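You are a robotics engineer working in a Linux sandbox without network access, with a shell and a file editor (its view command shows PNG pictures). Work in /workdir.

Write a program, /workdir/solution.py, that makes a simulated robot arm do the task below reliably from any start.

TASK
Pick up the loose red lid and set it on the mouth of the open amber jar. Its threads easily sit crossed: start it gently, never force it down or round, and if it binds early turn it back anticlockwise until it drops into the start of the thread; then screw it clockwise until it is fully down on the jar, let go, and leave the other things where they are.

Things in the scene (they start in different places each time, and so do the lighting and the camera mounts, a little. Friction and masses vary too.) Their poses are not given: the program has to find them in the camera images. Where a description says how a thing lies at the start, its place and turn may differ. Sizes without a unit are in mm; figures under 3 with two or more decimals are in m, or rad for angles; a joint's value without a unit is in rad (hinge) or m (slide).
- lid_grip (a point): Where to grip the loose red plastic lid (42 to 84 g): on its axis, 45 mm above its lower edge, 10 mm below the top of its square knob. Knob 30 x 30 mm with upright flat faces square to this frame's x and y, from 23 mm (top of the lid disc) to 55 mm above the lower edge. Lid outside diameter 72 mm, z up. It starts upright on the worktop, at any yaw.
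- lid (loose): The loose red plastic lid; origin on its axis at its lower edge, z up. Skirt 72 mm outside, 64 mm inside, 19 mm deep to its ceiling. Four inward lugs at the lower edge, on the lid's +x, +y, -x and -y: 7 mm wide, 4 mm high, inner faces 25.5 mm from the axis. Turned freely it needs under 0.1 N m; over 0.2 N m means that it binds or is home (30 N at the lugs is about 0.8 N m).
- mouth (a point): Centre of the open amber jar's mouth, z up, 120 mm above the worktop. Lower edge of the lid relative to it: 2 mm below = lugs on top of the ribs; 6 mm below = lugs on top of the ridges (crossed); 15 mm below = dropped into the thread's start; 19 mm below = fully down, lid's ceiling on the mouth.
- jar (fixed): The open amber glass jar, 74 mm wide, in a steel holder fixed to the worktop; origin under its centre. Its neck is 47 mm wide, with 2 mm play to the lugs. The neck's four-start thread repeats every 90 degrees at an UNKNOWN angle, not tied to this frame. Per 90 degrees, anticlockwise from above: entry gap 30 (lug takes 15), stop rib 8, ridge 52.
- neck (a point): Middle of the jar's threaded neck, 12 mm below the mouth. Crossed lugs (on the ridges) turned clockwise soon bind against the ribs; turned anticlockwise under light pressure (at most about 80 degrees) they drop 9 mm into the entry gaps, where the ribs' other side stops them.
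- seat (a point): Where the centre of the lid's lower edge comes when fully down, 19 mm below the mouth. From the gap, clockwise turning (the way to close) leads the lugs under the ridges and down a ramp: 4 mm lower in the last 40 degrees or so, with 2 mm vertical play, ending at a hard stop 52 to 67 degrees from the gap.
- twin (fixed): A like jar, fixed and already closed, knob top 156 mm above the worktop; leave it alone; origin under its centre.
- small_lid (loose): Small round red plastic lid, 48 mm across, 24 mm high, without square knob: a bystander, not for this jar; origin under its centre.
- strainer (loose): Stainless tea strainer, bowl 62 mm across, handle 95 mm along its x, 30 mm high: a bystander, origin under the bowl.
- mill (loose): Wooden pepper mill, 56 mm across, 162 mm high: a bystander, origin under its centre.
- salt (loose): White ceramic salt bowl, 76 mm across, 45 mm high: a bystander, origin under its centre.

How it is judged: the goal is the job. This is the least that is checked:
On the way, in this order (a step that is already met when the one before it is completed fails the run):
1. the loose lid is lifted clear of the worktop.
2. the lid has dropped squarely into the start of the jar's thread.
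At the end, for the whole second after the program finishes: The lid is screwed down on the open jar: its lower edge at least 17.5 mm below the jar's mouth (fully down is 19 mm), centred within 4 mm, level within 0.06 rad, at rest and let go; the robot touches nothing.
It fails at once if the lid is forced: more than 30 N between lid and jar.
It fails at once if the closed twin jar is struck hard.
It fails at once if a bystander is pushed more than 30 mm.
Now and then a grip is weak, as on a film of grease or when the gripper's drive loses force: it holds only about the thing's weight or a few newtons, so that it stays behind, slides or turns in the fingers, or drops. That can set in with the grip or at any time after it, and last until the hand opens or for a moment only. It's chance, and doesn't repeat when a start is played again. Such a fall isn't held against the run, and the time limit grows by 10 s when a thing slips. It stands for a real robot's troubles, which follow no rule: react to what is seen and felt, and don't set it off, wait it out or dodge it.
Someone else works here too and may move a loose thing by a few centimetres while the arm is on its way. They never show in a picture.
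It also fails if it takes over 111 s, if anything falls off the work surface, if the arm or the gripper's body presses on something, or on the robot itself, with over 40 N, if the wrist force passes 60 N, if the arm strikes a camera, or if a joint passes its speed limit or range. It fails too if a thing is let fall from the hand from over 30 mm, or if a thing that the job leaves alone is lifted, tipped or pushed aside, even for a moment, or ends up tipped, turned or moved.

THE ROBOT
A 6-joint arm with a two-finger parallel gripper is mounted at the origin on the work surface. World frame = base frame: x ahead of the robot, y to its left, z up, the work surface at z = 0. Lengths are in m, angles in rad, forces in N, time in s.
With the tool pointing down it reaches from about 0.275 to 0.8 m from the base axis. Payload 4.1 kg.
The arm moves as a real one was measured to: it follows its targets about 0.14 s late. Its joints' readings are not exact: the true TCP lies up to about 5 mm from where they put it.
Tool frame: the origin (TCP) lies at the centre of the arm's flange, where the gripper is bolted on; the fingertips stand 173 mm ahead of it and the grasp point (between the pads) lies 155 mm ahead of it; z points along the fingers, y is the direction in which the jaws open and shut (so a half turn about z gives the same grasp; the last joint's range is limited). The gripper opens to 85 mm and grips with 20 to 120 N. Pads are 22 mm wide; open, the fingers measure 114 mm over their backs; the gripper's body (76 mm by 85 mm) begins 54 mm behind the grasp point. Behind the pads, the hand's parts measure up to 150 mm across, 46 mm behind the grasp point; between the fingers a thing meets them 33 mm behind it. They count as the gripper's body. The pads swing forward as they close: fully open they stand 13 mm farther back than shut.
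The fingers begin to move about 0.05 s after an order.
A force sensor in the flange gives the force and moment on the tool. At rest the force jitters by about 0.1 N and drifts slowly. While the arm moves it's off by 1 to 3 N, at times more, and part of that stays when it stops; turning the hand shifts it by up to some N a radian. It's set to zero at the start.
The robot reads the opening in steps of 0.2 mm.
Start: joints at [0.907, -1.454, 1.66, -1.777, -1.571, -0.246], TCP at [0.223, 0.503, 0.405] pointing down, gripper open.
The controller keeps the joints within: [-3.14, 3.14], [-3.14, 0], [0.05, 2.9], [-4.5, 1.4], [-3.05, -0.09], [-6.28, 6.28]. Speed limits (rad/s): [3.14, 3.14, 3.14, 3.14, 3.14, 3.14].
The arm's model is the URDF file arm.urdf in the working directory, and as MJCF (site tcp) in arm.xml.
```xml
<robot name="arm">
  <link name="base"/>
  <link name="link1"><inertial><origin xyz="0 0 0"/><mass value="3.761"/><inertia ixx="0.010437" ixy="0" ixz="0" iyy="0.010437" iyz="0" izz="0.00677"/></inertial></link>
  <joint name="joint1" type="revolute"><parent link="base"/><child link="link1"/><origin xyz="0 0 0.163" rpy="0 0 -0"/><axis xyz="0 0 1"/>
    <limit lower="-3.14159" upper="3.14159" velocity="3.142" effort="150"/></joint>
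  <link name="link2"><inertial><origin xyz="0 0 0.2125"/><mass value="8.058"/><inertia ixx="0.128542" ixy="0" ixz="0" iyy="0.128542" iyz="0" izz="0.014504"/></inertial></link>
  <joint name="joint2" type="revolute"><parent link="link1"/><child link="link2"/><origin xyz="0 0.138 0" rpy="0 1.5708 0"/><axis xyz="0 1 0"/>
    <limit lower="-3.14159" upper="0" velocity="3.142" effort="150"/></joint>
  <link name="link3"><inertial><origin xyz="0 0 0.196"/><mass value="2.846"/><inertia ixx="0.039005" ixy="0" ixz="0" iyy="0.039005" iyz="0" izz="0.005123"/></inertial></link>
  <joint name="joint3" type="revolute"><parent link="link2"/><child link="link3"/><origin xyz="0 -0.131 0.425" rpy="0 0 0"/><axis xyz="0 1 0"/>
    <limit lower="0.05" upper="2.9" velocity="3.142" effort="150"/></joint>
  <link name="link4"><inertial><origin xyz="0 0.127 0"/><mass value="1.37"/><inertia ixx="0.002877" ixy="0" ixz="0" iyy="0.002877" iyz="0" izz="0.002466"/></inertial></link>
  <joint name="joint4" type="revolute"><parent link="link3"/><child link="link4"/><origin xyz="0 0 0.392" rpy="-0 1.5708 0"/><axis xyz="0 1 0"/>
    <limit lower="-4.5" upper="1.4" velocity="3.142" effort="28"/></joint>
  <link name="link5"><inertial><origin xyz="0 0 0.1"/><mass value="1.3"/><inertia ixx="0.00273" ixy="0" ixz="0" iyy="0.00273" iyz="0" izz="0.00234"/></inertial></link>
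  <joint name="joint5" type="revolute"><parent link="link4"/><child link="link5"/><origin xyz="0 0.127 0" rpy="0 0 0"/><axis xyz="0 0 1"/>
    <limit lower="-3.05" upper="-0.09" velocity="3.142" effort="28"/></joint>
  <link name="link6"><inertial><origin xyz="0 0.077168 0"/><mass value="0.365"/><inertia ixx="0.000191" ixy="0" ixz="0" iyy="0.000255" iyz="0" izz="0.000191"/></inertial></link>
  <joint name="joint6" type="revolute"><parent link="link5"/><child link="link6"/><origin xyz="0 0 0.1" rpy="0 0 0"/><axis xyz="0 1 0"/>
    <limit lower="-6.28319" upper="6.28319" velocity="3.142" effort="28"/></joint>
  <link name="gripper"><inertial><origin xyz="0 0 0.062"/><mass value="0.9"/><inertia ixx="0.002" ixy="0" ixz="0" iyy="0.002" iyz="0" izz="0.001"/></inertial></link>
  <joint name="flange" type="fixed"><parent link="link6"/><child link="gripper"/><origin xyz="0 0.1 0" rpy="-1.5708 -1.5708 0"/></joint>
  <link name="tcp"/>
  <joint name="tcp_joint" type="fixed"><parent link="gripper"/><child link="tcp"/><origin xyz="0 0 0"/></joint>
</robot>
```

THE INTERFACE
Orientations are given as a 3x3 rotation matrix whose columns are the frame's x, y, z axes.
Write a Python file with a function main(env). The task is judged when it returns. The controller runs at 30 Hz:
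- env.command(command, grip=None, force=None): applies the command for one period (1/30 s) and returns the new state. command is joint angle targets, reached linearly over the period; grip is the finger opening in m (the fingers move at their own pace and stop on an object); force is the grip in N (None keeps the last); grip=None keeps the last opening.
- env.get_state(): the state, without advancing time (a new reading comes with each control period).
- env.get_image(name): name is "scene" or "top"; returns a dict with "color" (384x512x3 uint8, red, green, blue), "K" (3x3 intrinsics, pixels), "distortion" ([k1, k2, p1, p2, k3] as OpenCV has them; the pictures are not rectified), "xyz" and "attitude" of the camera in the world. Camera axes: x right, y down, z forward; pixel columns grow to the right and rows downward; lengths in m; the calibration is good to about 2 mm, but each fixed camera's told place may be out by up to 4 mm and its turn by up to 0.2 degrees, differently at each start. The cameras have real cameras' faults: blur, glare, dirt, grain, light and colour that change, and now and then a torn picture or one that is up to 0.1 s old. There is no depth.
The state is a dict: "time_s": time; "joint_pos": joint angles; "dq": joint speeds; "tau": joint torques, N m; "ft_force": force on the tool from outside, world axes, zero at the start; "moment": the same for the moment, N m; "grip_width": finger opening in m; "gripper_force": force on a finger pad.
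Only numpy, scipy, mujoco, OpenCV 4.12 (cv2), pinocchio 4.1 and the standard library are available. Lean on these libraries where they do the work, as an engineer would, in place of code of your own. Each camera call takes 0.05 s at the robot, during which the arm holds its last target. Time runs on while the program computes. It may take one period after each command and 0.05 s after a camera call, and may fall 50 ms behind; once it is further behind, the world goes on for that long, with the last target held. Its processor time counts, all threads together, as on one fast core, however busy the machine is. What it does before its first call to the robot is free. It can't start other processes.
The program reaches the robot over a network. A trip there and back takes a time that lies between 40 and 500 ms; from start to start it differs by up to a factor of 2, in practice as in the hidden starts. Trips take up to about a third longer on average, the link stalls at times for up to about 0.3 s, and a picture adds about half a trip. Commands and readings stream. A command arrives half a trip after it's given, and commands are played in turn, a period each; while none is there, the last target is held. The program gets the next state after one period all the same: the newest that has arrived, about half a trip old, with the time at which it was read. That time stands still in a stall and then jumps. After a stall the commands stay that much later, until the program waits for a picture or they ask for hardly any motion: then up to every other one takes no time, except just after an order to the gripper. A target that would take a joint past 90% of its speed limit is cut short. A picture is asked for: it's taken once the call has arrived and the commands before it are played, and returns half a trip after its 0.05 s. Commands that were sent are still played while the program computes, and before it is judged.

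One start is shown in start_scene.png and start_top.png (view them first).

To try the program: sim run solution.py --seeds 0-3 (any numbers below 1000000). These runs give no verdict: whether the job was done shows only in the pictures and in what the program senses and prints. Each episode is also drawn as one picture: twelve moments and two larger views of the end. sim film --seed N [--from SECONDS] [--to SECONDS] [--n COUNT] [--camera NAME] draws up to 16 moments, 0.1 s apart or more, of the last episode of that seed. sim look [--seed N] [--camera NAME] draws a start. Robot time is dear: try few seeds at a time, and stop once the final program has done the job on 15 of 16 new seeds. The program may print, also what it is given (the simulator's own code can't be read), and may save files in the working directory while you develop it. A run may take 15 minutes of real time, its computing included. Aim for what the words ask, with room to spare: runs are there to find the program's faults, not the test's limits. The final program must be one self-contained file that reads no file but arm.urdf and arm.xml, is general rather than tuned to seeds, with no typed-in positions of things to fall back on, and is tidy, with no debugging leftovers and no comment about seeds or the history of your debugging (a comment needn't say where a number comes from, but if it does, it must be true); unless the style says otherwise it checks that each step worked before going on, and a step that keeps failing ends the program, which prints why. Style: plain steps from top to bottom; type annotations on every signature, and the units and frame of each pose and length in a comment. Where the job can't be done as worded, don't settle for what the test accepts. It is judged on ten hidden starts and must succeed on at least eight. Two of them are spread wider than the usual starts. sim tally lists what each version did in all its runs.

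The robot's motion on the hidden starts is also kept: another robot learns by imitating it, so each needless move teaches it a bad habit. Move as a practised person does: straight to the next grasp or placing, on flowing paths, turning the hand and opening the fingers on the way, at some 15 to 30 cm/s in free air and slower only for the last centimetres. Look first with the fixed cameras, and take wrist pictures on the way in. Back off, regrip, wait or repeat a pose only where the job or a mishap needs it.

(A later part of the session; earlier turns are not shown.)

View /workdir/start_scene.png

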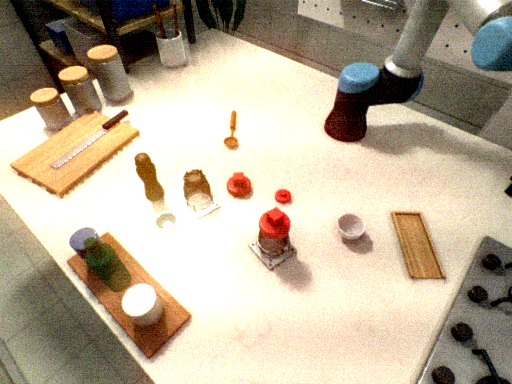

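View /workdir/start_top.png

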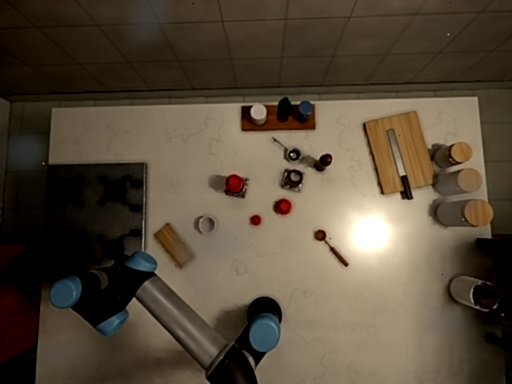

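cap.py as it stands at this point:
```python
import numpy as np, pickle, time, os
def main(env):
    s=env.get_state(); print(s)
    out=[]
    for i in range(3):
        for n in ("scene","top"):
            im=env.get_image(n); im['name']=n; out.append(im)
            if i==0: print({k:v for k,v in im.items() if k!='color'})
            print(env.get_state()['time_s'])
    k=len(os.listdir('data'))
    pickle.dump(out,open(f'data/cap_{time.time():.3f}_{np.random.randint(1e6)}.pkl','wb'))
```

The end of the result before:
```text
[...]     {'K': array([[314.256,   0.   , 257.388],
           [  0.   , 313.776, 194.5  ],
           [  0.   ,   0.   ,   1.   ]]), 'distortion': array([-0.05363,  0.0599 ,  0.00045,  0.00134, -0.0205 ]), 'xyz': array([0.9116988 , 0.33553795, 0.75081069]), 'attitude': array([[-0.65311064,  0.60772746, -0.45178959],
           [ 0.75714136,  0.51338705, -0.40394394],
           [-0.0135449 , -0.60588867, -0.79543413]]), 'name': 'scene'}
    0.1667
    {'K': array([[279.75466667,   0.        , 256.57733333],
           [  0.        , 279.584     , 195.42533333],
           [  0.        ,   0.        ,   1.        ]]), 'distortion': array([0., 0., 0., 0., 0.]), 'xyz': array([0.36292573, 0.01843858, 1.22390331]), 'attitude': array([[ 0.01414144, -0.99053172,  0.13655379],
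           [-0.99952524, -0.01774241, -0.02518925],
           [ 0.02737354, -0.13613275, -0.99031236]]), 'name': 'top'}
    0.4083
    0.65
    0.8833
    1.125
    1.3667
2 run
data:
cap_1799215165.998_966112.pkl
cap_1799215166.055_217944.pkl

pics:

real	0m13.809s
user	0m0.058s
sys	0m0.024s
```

```bash
cd /workdir; rm data/*; sim run cap.py --seeds 0-11 | grep -E "^seed|^    [01]\.[0-9]+$" | tr '\n' ' '; ls data pics; cat > v.py <<'E'
import pickle,glob,cv2,numpy as np
fs=sorted(glob.glob('data/cap*'))
def proj(im,P):
    R=im['attitude'];return cv2.projectPoints((np.array(P,float).reshape(-1,3)-im['xyz'])@R,np.zeros(3),np.zeros(3),im['K'],im['distortion'])[0].reshape(-1,2)
for nm,j in(('scene',0),('top',1)):
    T=[]
    for f in fs:
        im=pickle.load(open(f,'rb'))[j]
        u,v=proj(im,[.5,0,.05])[0].astype(int)
        w,h=(130,100) if j==0 else (87,67)
        T.append(cv2.resize(im['color'][v-h:v+h,u-w:u+w,::-1],(520,400),interpolation=cv2.INTER_CUBIC))
    cv2.imwrite(f'm_{nm}.png',np.vstack([np.hstack(T[i:i+3]) for i in range(0,12,3)]))
E
python3 v.py
```

View /workdir/m_scene.png

View /workdir/m_top.png

```text
seed 0: ran (2.99 s)     0.2083     0.4833     0.7583     1.05     1.3333     1.6167 seed 1: ran (2.73 s)     0.1667     0.4083     0.65     0.8833     1.125     1.3667 seed 2: ran (3.48 s)     0.2417     0.6083     0.9833     1.35     1.7167 seed 3: ran (3.38 s)     0.25     0.5917     0.9333     1.2917     1.6417     1.975 seed 4: ran (3.04 s)     0.2167     0.5     0.7917     1.075     1.3667     1.6667 seed 5: ran (3.06 s)     0.2167     0.5083     0.8     1.0917     1.3833     1.675 seed 6: ran (3.02 s)     0.2083     0.4917     0.775     1.0583     1.35     1.6333 seed 7: ran (2.86 s)     0.1917     0.45     0.7167     0.9667     1.2333     1.4917 seed 8: ran (3.37 s)     0.25     0.5833     0.9333     1.275     1.625     1.9667 seed 9: ran (3.41 s)     0.25     0.6     0.9583     1.3083     1.6583 seed 10: ran (2.84 s)     0.1833     0.4417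     0.6833     0.9083     1.225     1.475 seed 11: ran (3.43 s)     0.25     0.6     0.9667     1.3167     1.6667 data:
cap_1799215184.759_947103.pkl
cap_1799215185.012_522085.pkl
cap_1799215195.688_528473.pkl
cap_1799215196.445_639366.pkl
cap_1799215202.287_507159.pkl
cap_1799215204.057_728515.pkl
cap_1799215213.516_843707.pkl
cap_1799215213.537_935142.pkl
cap_1799215221.927_276138.pkl
cap_1799215224.216_270482.pkl
cap_1799215230.461_530923.pkl
cap_1799215231.177_187596.pkl

pics:
```

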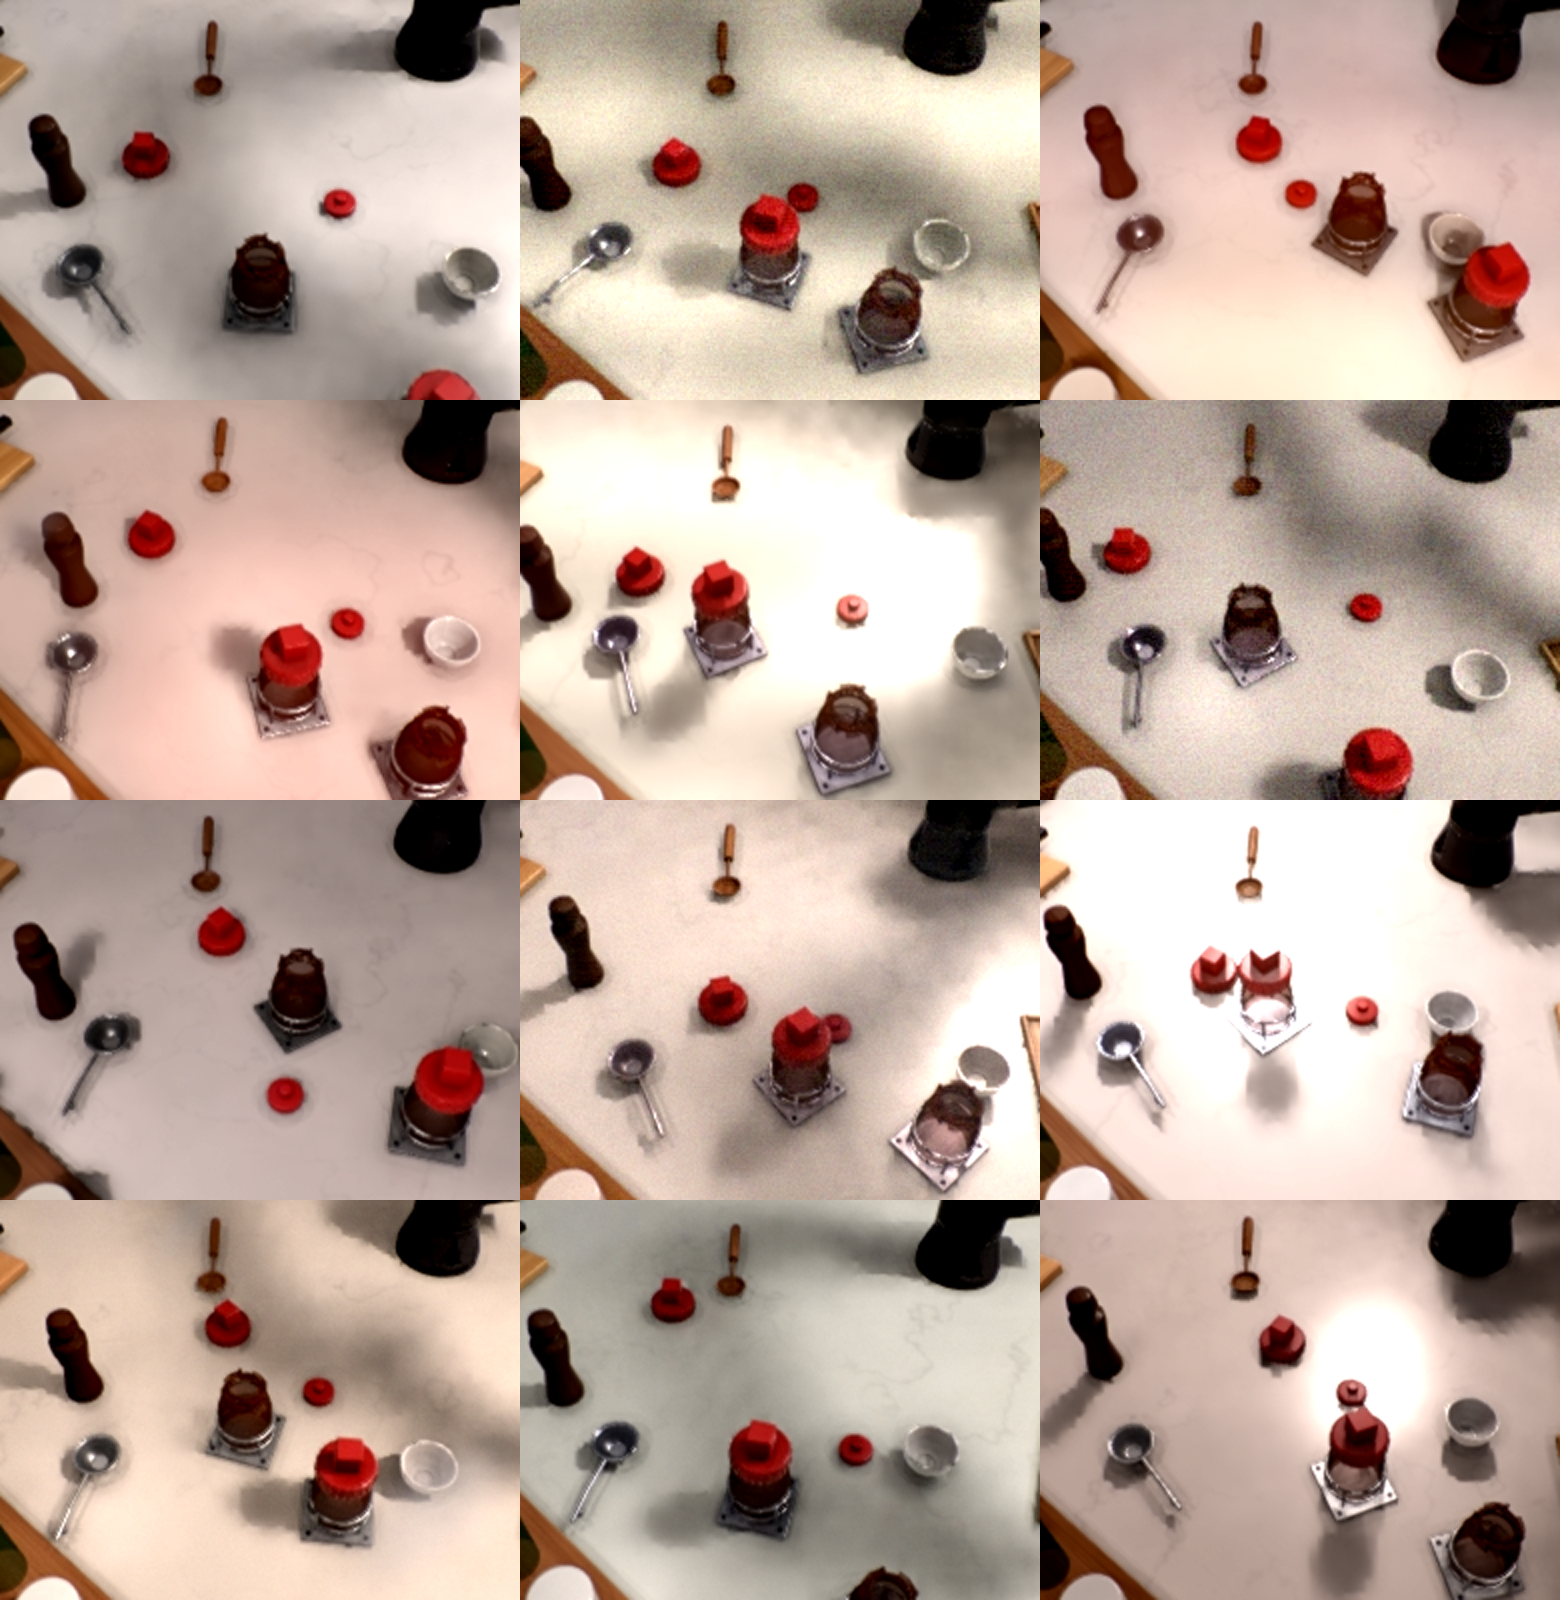

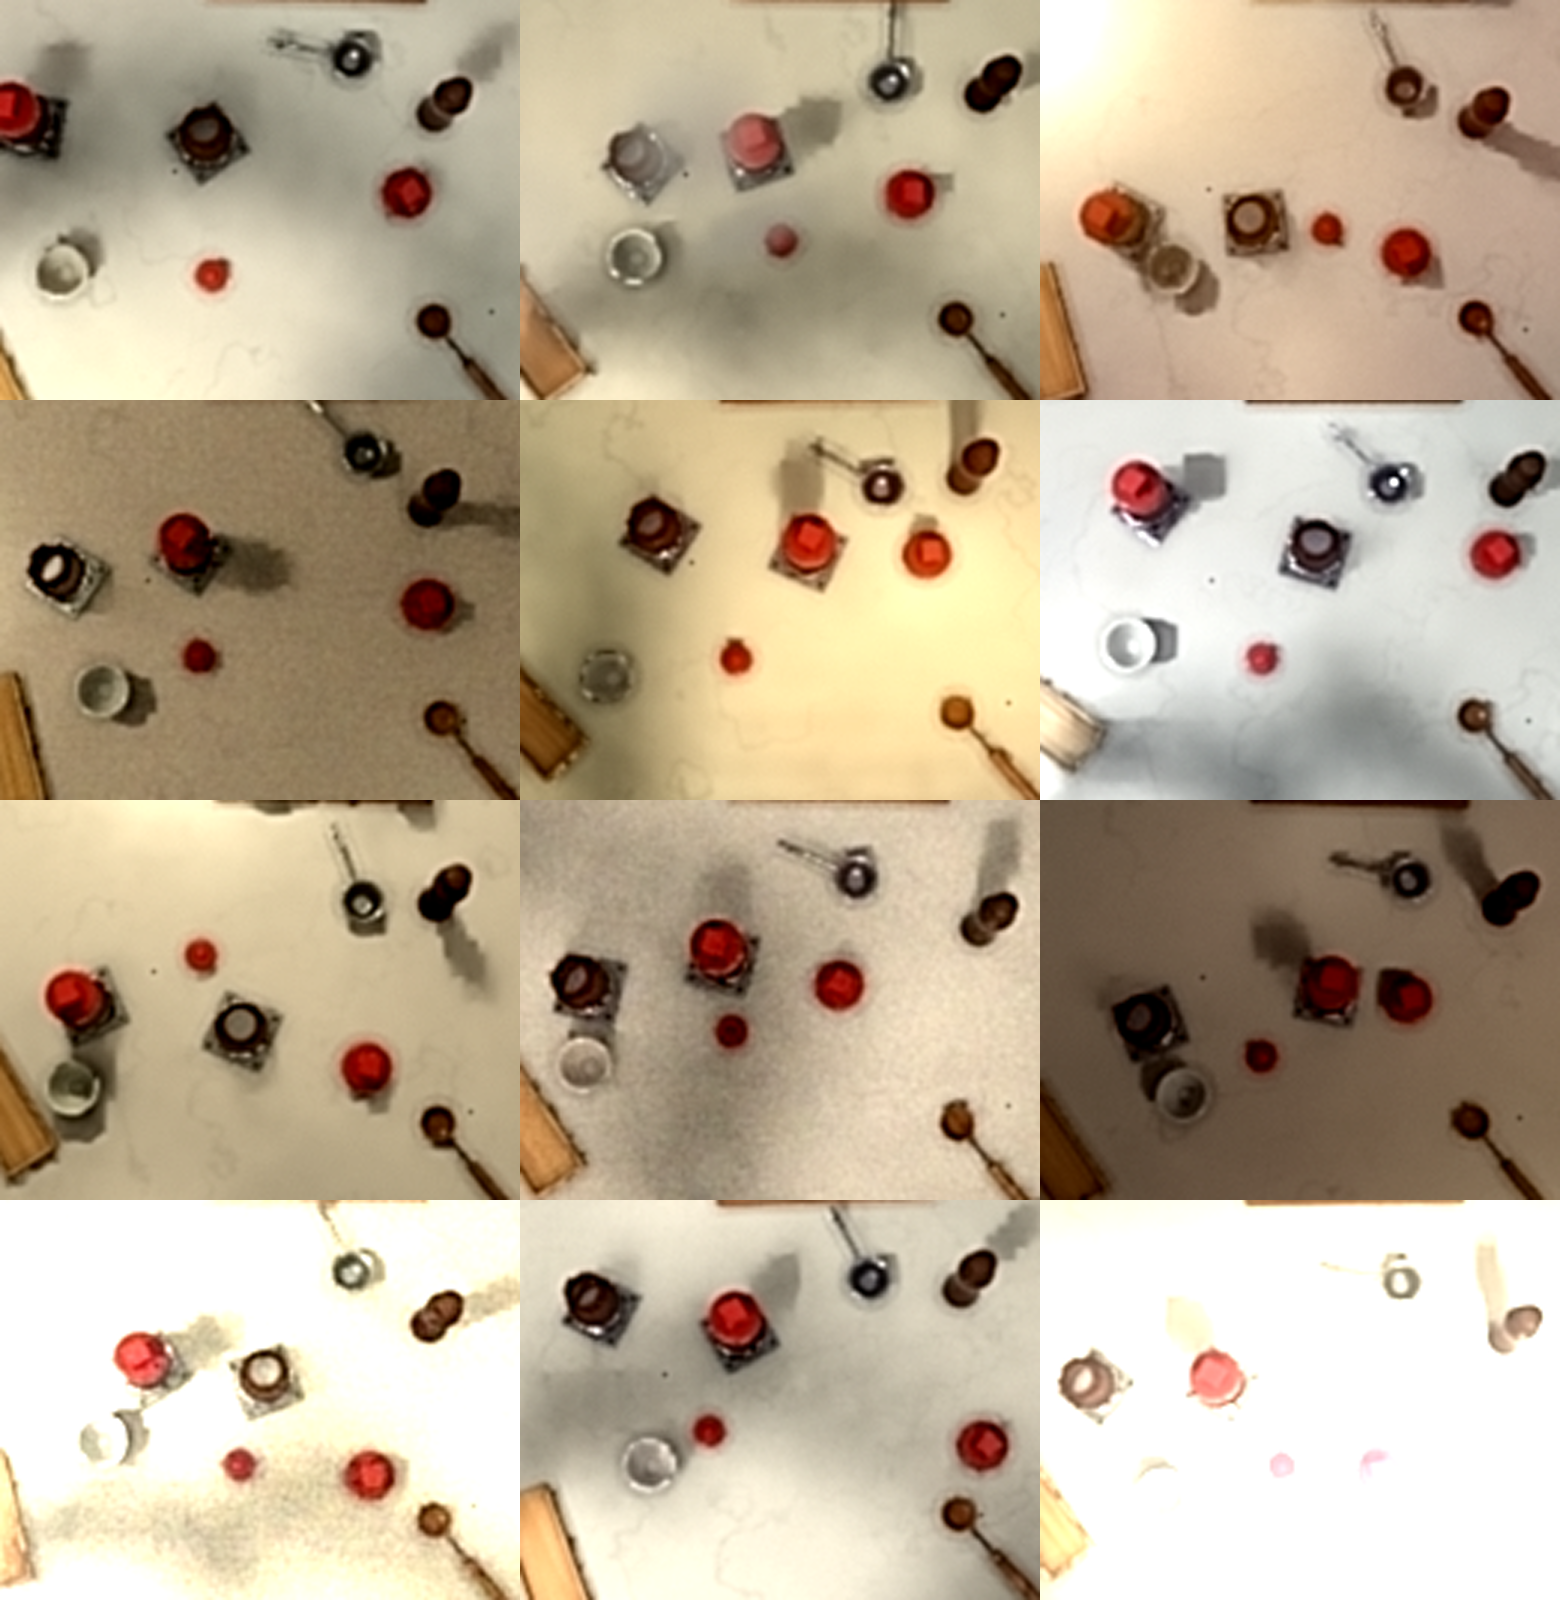

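```bash
cd /workdir; cat > v2.py <<'E'
import pickle,glob,cv2,numpy as np
fs=sorted(glob.glob('data/cap*'))
def proj(im,P):
    R=im['attitude'];return cv2.projectPoints((np.array(P,float).reshape(-1,3)-im['xyz'])@R,np.zeros(3),np.zeros(3),im['K'],im['distortion'])[0].reshape(-1,2)
jar=[(258,285),(885-520,320),(1355-1040,220),(425,355),(845-520,335),(1250-1040,230),(298,195),(945-520,320),(1450-1040,275),(245,215),(880-520,420),(1482-1040,350)]
T=[]
for f,(a,b) in zip(fs,jar):
    d=pickle.load(open(f,'rb'));im=d[0]
    u,v=proj(im,[.5,0,.05])[0].astype(int)
    u+=a//2-130;v+=b//2-100
    c=np.mean([x['color'] for x in d[0::2]],0)
    c=(255*(c/255)**.6).astype('u1')
    T.append(cv2.resize(c[v-32:v+32,u-28:u+28,::-1],None,fx=7,fy=7,interpolation=cv2.INTER_CUBIC))
    print([np.round(np.abs(d[k]['color'].astype(float)-d[k+2]['color']).mean(),1) for k in range(4)],[x['color'].mean().round() for x in d], d[0]['xyz'].round(3),d[1]['xyz'].round(3))
cv2.imwrite('z.png',np.vstack([np.hstack(T[i:i+4]) for i in range(0,12,4)]))
E
python3 v2.py; sim look --seed 0; sim film --seed 0 --n 1; ls -R pics .|head -40
```

View /workdir/z.png

```text
[np.float64(4.1), np.float64(0.9), np.float64(4.4), np.float64(0.9)] [np.float64(130.0), np.float64(112.0), np.float64(129.0), np.float64(112.0), np.float64(126.0), np.float64(112.0)] [0.912 0.336 0.751] [0.363 0.018 1.224]
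[np.float64(22.2), np.float64(0.9), np.float64(22.0), np.float64(0.9)] [np.float64(145.0), np.float64(117.0), np.float64(148.0), np.float64(117.0), np.float64(145.0), np.float64(117.0)] [0.928 0.315 0.748] [ 3.61e-01 -1.00e-03  1.24e+00]
[np.float64(5.3), np.float64(1.2), np.float64(4.6), np.float64(1.3)] [np.float64(132.0), np.float64(96.0), np.float64(132.0), np.float64(96.0), np.float64(132.0), np.float64(96.0)] [0.918 0.339 0.746] [ 0.388 -0.013  1.256]
[np.float64(4.1), np.float64(3.2), np.float64(3.1), np.float64(3.2)] [np.float64(128.0), np.float64(76.0), np.float64(127.0), np.float64(76.0), np.float64(131.0), np.float64(76.0)] [0.902 0.34  0.745] [ 0.359 -0.009  1.223]
[np.float64(11.6), np.float64(8.5), np.float64(4.9), np.float64(4.0)] [np.float64(136.0), np.float64(94.0), np.float64(132.0), np.float64(93.0), np.float64(132.0), np.float64(93.0)] [0.942 0.331 0.738] [ 0.379 -0.01   1.249]
[np.float64(6.8), np.float64(0.8), np.float64(7.4), np.float64(0.8)] [np.float64(118.0), np.float64(136.0), np.float64(116.0), np.float64(136.0), np.float64(113.0), np.float64(136.0)] [0.94  0.335 0.746] [ 0.366 -0.002  1.256]
[np.float64(0.7), np.float64(0.9), np.float64(2.4), np.float64(1.4)] [np.float64(111.0), np.float64(103.0), np.float64(110.0), np.float64(103.0), np.float64(112.0), np.float64(103.0)] [0.904 0.32  0.725] [ 3.480e-01 -1.000e-03  1.232e+00]
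[np.float64(3.3), np.float64(5.0), np.float64(3.3), np.float64(8.4)] [np.float64(126.0), np.float64(99.0), np.float64(127.0), np.float64(99.0), np.float64(126.0), np.float64(98.0)] [0.93  0.342 0.754] [0.358 0.003 1.221]
[np.float64(0.3), np.float64(9.0), np.float64(0.3), np.float64(9.8)] [np.float64(147.0), np.float64(59.0), np.float64(147.0), np.float64(60.0), np.float64(147.0), np.float64(58.0)] [0.927 0.353 0.744] [0.362 0.014 1.257]
[np.float64(1.3), np.float64(6.2), np.float64(1.3), np.float64(6.1)] [np.float64(142.0), np.float64(185.0), np.float64(142.0), np.float64(185.0), np.float64(142.0), np.float64(185.0)] [0.901 0.334 0.753] [ 0.375 -0.008  1.24 ]
[np.float64(1.0), np.float64(1.4), np.float64(1.0), np.float64(1.4)] [np.float64(125.0), np.float64(134.0), np.float64(125.0), np.float64(134.0), np.float64(125.0), np.float64(134.0)] [0.939 0.327 0.727] [ 0.358 -0.007  1.244]
[np.float64(0.3), np.float64(4.6), np.float64(1.0), np.float64(24.4)] [np.float64(101.0), np.float64(205.0), np.float64(101.0), np.float64(205.0), np.float64(100.0), np.float64(202.0)] [0.911 0.33  0.758] [ 0.374 -0.     1.257]
picture: /workdir/pics/look_1.png
picture: /workdir/pics/part_0_0.png
.:
arm.urdf
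arm.xml
cap.py
data
m_scene.png
m_top.png
pics
start_scene.png
start_top.png
v.py
v2.py
z.png

./data:
cap_1799215184.759_947103.pkl
cap_1799215185.012_522085.pkl
cap_1799215195.688_528473.pkl
cap_1799215196.445_639366.pkl
cap_1799215202.287_507159.pkl
cap_1799215204.057_728515.pkl
cap_1799215213.516_843707.pkl
cap_1799215213.537_935142.pkl
cap_1799215221.927_276138.pkl
cap_1799215224.216_270482.pkl
cap_1799215230.461_530923.pkl
cap_1799215231.177_187596.pkl

./pics:
look_1.png
part_0_0.png

pics:
look_1.png
part_0_0.png
```

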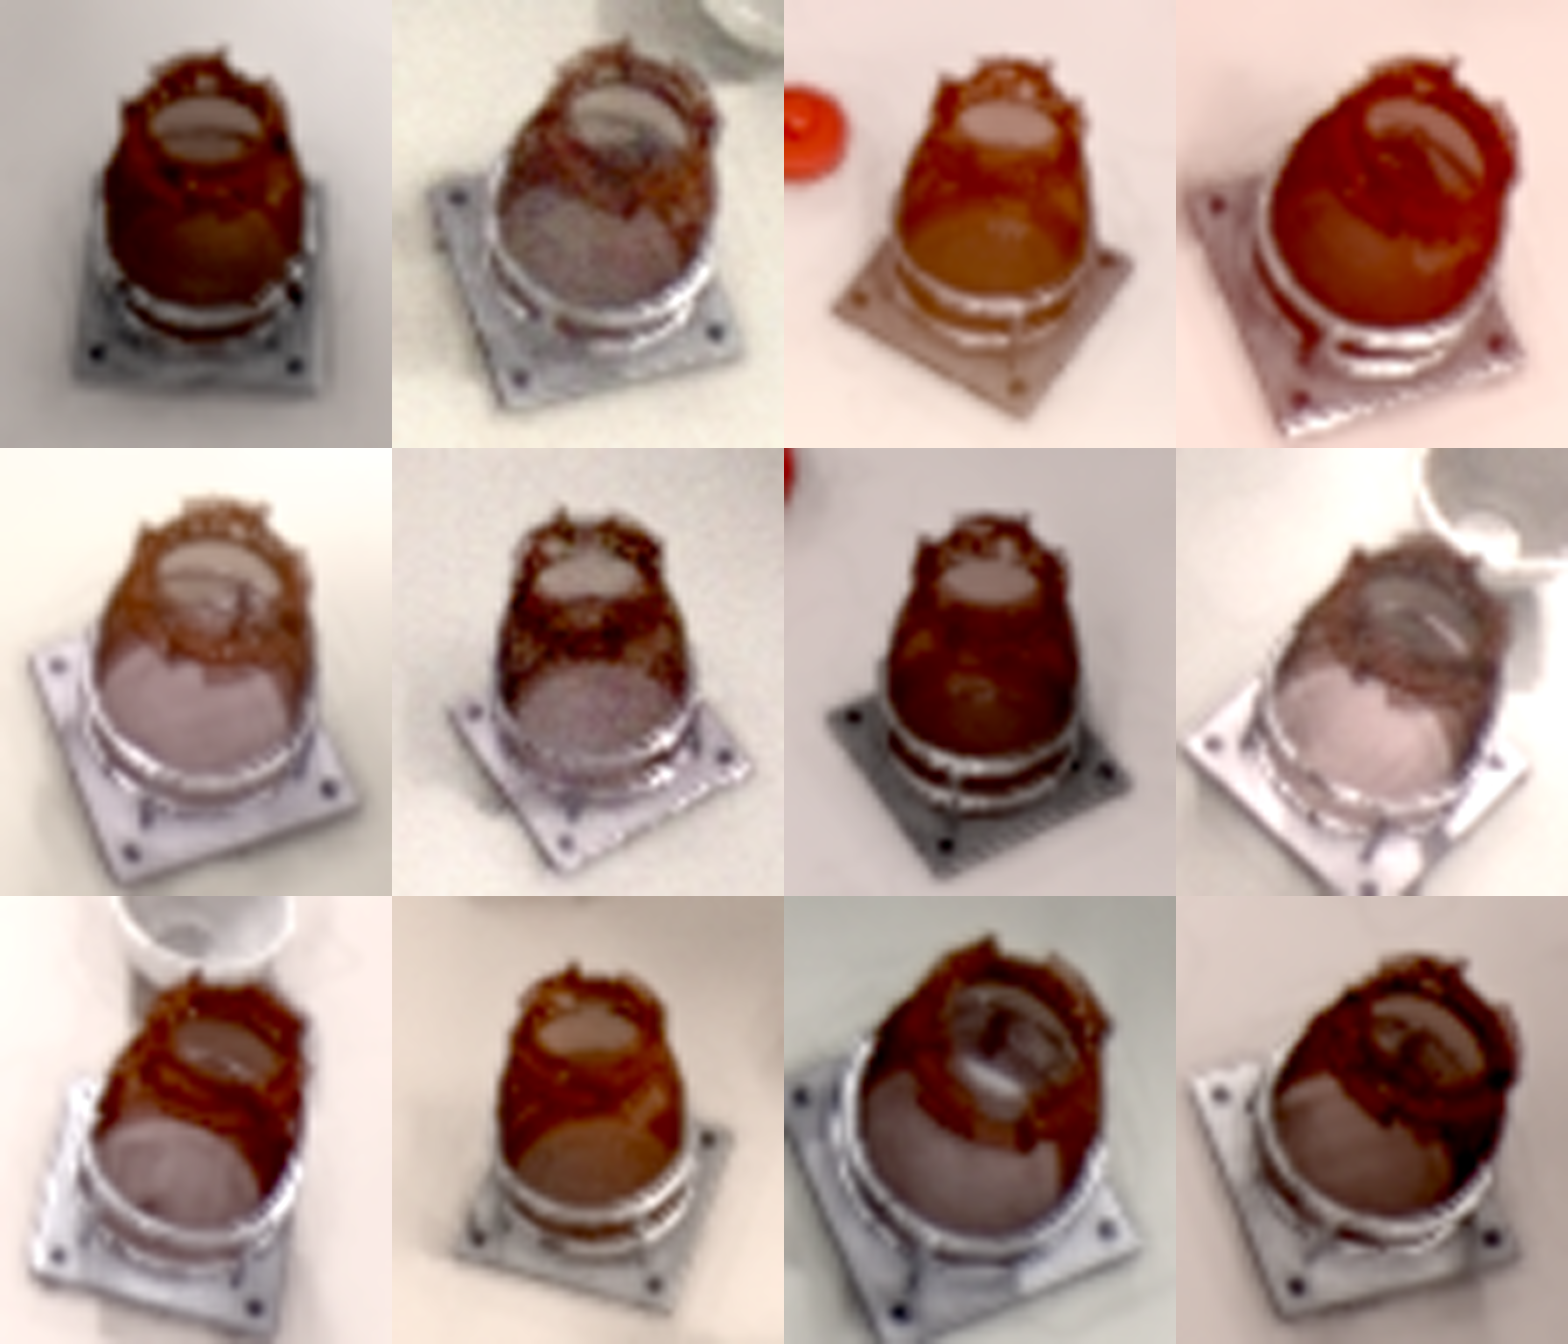

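```bash
cd /workdir; cat > vis.py <<'E'
import numpy as np, cv2
cv2.setNumThreads(1)
ZOOM=4
def rot_z(a):
    c,s=np.cos(a),np.sin(a); return np.array([[c,-s,0],[s,c,0],[0,0,1.]])
def arc(r,z,a0=0,a1=360,n=32):
    a=np.radians(np.linspace(a0,a1,n)); return np.c_[r*np.cos(a),r*np.sin(a),np.full(n,z)]
def frustum(r0,z0,r1,z1): return np.vstack([arc(r0,z0),arc(r1,z1)])
def sector(r,z0,z1,a0,a1): return np.vstack([arc(q,z,a0,a1,5) for q in(.023,r) for z in (z0,z1)])
def square(z): return np.array([[-.015,-.015,z],[.015,-.015,z],[.015,.015,z],[-.015,.015,z]])
LID=[frustum(.036,0,.036,.023),np.vstack([square(.023),square(.055)])]
def jar(zb=.04,zs=.085,zn=.097,rr=.030,rb=.030,zr=.110,rbody=.037):
    return [frustum(rbody,zb,rbody,zs),frustum(rbody,zs,.0235,zn),frustum(.0235,zn,.0235,.12)]+[sector(rb,.101,.118,a+15,a+23) for a in range(0,360,90)]+[sector(rr,zr,.114,a+23,a+75) for a in range(0,360,90)]
class View:
    def __init__(s,ims):
        im=ims[0]; c=np.median([i['color'] for i in ims],0).astype('f4')
        maps=cv2.initUndistortRectifyMap(im['K'],im['distortion'],None,im['K'],c.shape[1::-1],cv2.CV_32FC1)
        c=cv2.remap(c,*maps,cv2.INTER_CUBIC,borderMode=cv2.BORDER_REPLICATE)
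        s.xyz=im['xyz'];s.P=im['K']@im['attitude'].T;s.c=c
        g=c.min(2); m=(g>np.percentile(g,40))&(c.max(2)<250)
        w=np.median(c[m]/c[m].mean(1,keepdims=True),0)
        b=c/w; b=np.minimum(b,255/w.max())
        s.red=(b[...,0]-1.5*b[...,1]+.5*b[...,2]).astype('f4')
        s.dark=-(c[...,1]+c[...,2])/2
    def project(s,P):
        h=(P-s.xyz)@s.P.T; return h[...,:2]/h[...,2:]
    def on_plane(s,px,z):
        d=np.linalg.solve(s.P,[*px,1]); return s.xyz+d*(z-s.xyz[2])/d[2]
def flux(ch,corner,size):
    M=np.array([[1/ZOOM,0,corner[0]],[0,1/ZOOM,corner[1]]])
    p=cv2.warpAffine(ch,M,tuple(int(x) for x in size),flags=cv2.INTER_CUBIC|cv2.WARP_INVERSE_MAP,borderMode=cv2.BORDER_REPLICATE)
    p=cv2.GaussianBlur(p,(0,0),.5*ZOOM)
    gy,gx=np.gradient(p*ZOOM); n=(gx*gx+gy*gy+9)**.25
    return -(np.gradient(gx/n,axis=1)+np.gradient(gy/n,axis=0))
def sil(view,solids,pos,yaw,corner,size):
    m=np.zeros(size[::-1],'u1');R=rot_z(yaw)
    for s in solids:
        p=(view.project(s@R.T+pos)-corner)*ZOOM
        cv2.fillConvexPoly(m,cv2.convexHull((p*16).round().astype('i4')),255,cv2.LINE_8,4)
    return m.astype('f4')/255
def fit(view,ch,solids,pos,yaws,reach=4):
    px=view.project(np.vstack(solids)+pos);corner=px.min(0)-2;size=((px.max(0)+2-corner)*ZOOM).astype(int)
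    F=flux(ch,corner-reach,size+2*reach*ZOOM)
    res=[]
    for y in yaws:
        m=sil(view,solids,pos,y,corner,size)
        _,v,_,loc=cv2.minMaxLoc(cv2.matchTemplate(F,m,cv2.TM_CCORR))
        res.append((v/np.sqrt(m.sum())/3.5,y,loc))
    v,y,loc=max(res)
    ref=pos+[0,0,np.vstack(solids)[:,2].mean()]
    p=view.on_plane(view.project(ref)+np.array(loc)/ZOOM-reach,ref[2]);p[2]=pos[2]
    return p,y,v,[r[0] for r in res]
def draw(view,solids,pos,yaw,half=32,k=6):
    global ZOOM
    c=view.project(pos+[0,0,np.vstack(solids)[:,2].mean()*.8])-half
    M=np.array([[1/k,0,c[0]],[0,1/k,c[1]]])
    im=cv2.warpAffine(view.c,M,(2*half*k,)*2,flags=cv2.INTER_CUBIC|cv2.WARP_INVERSE_MAP)
    im=(255*(im.clip(0,255)/255)**.7).astype('u1')[...,::-1].copy()
    z=ZOOM;ZOOM=k;m=sil(view,solids,pos,yaw,c,np.array([2*half*k]*2));ZOOM=z
    cv2.drawContours(im,cv2.findContours((m>.5).astype('u1'),cv2.RETR_EXTERNAL,cv2.CHAIN_APPROX_NONE)[0],-1,(0,255,0),1)
    return im
E
cat > t1.py <<'E'
from vis import *
import pickle,glob,time
fs=sorted(glob.glob('data/cap*'))[:12]
jp=[(258,285),(885-520,320),(1355-1040,220),(425,355),(845-520,335),(1250-1040,230),(298,195),(945-520,320),(1450-1040,275),(245,215),(880-520,420),(1482-1040,350)]
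D=[]
Y=np.radians(np.arange(0,90,5))
for f,(a,b) in zip(fs,jp):
    d=pickle.load(open(f,'rb'));S=View(d[0::2]);T=View(d[1::2])
    px=S.project(np.array([.5,0,.05]))+[a/2-130,b/2-100]
    p=S.on_plane(px,.06);p[2]=0
    p=fit(S,S.dark,jar(),p,[0],8)[0]
    D.append([S,T,p])
if __name__=='__main__':
  P=dict(zb=.04,zs=.085,zn=.097,rr=.030,rb=.030,rbody=.037)
  for it in range(2):
    for d in D:
        p,y,v,_=fit(d[0],d[0].dark,jar(**P),d[2],Y,2);d[2]=p;d[3:]=[y]
    for k,rng in dict(zb=np.arange(.02,.06,.003),zs=np.arange(.06,.098,.003),zn=np.arange(.09,.112,.003),rr=np.arange(.026,.033,.001),rb=np.arange(.026,.034,.001),rbody=np.arange(.034,.040,.001)).items():
        sc=[np.mean([fit(d[0],d[0].dark,jar(**{**P,k:x}),d[2],[d[3]],2)[2] for d in D]) for x in rng]
        P[k]=rng[np.argmax(sc)];print(k,round(P[k],4),np.round(sc,2))
  O=[];O2=[]
  for S,T,p,y in D:
    p,y,v,sc=fit(S,S.dark,jar(**P),p,Y,2);p2,y2,v2,sc2=fit(T,T.dark,jar(**P),p,Y,4)
    print(p.round(4),((p2-p)*1e3).round(1),np.degrees([y,y2]).round(),round(v,2),round(v2,2),np.round(np.array(sc)-min(sc),1))
    O.append(draw(S,jar(**P),p,y));O2.append(draw(T,jar(**P),p2,y2,24,8))
  cv2.imwrite('z.png',np.vstack([np.hstack(O[i:i+4]) for i in range(0,12,4)]))
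  cv2.imwrite('z2.png',np.vstack([np.hstack(O2[i:i+4]) for i in range(0,12,4)]))
E
time python3 t1.py
```

View /workdir/z.png

View /workdir/z2.png

```text
zb 0.056 [5.35 5.46 5.7  5.79 5.68 5.47 5.5  5.69 5.79 5.96 6.49 6.76 6.77 6.63]
zs 0.075 [6.73 6.87 7.01 7.12 7.19 7.2  7.14 7.01 6.83 6.61 6.41 6.21 6.02]
zn 0.111 [7.2  7.2  7.2  7.2  7.21 7.21 7.22 7.23]
rr 0.03 [6.97 7.06 7.15 7.21 7.23 7.18 7.05 6.81]
rb 0.03 [7.04 7.1  7.16 7.22 7.23 7.2  7.13 7.01 6.87]
rbody 0.037 [5.75 6.55 7.07 7.23 6.95 6.27]
zb 0.053 [6.22 6.5  6.64 6.6  6.4  6.04 5.72 6.16 6.87 7.37 7.66 7.71 7.6  7.31]
zs 0.072 [7.57 7.66 7.73 7.77 7.77 7.71 7.6  7.44 7.24 7.02 6.82 6.61 6.39]
zn 0.111 [7.76 7.76 7.76 7.76 7.76 7.76 7.77 7.77]
rr 0.03 [7.38 7.48 7.62 7.74 7.77 7.68 7.47 7.14]
rb 0.03 [7.53 7.61 7.69 7.75 7.77 7.73 7.62 7.45 7.25]
rbody 0.037 [6.42 7.14 7.64 7.77 7.48 6.75]
[0.6008 0.083  0.    ] [-6.3 -0.2  0. ] [10. 10.] 6.95 5.73 [0.6 0.9 1.  0.7 0.3 0.1 0.1 0.1 0.2 0.3 0.2 0.2 0.2 0.1 0.  0.  0.2 0.4]
[0.5614 0.2106 0.    ] [-1.1  1.   0. ] [15. 15.] 7.61 5.07 [0.3 0.5 0.6 0.9 0.8 0.6 0.4 0.3 0.1 0.  0.  0.1 0.2 0.4 0.4 0.3 0.1 0.2]
[0.4752 0.0764 0.    ] [-4.1 -3.2  0. ] [75. 80.] 7.89 6.25 [0.3 0.2 0.2 0.2 0.2 0.3 0.3 0.4 0.4 0.3 0.  0.  0.2 0.4 0.7 1.  1.  0.6]
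[0.5406 0.2921 0.    ] [ 2.1 -1.   0. ] [85. 85.] 8.45 7.52 [0.9 0.7 0.6 0.5 0.3 0.1 0.  0.1 0.  0.2 0.3 0.2 0.  0.3 0.4 0.5 0.8 1. ]
[0.6122 0.1832 0.    ] [ 1. -1.  0.] [75. 75.] 8.43 5.82 [0.3 0.1 0.1 0.1 0.2 0.3 0.2 0.2 0.2 0.  0.  0.2 0.3 0.5 1.  1.3 1.  0.6]
[ 0.5864 -0.0194  0.    ] [-4.3  0.   0. ] [45. 40.] 7.49 7.22 [0.1 0.2 0.2 0.2 0.2 0.3 0.3 0.4 0.6 0.7 0.5 0.3 0.3 0.2 0.1 0.  0.  0. ]
[0.4627 0.0347 0.    ] [-1.9 -4.1  0. ] [80. 60.] 7.44 5.77 [0.5 0.2 0.1 0.2 0.2 0.2 0.3 0.4 0.4 0.3 0.1 0.  0.  0.2 0.5 0.7 0.9 0.8]
[0.5251 0.281  0.    ] [-1.  -0.1  0. ] [60. 60.] 7.38 7.37 [0.2 0.5 0.5 0.4 0.3 0.3 0.3 0.3 0.3 0.4 0.5 0.8 1.1 0.9 0.4 0.1 0.  0. ]
[0.4779 0.2277 0.    ] [-7.3 -1.4  0. ] [35. 35.] 8.34 3.76 [0.2 0.2 0.2 0.2 0.1 0.2 0.6 0.7 0.7 0.4 0.2 0.1 0.  0.1 0.2 0.3 0.2 0.2]
[ 0.5357 -0.0011  0.    ] [ 2.1 -1.   0. ] [30. 25.] 8.14 8.18 [0.1 0.  0.1 0.3 0.4 0.5 0.7 0.5 0.3 0.2 0.2 0.2 0.1 0.  0.  0.  0.1 0.2]
[0.6634 0.2725 0.    ] [-5.5 -2.1  0. ] [30. 25.] 7.6 7.85 [0.5 0.7 0.8 0.9 1.2 1.5 1.6 1.2 0.8 0.5 0.2 0.  0.  0.1 0.2 0.3 0.5 0.5]
[0.5363 0.3094 0.    ] [-7.4  3.   0. ] [75. 75.] 7.57 8.05 [0.6 0.4 0.3 0.1 0.  0.1 0.1 0.1 0.2 0.2 0.  0.2 0.4 0.5 0.7 1.1 1.1 0.7]

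real	0m17.361s
user	0m17.149s
sys	0m0.353s
```

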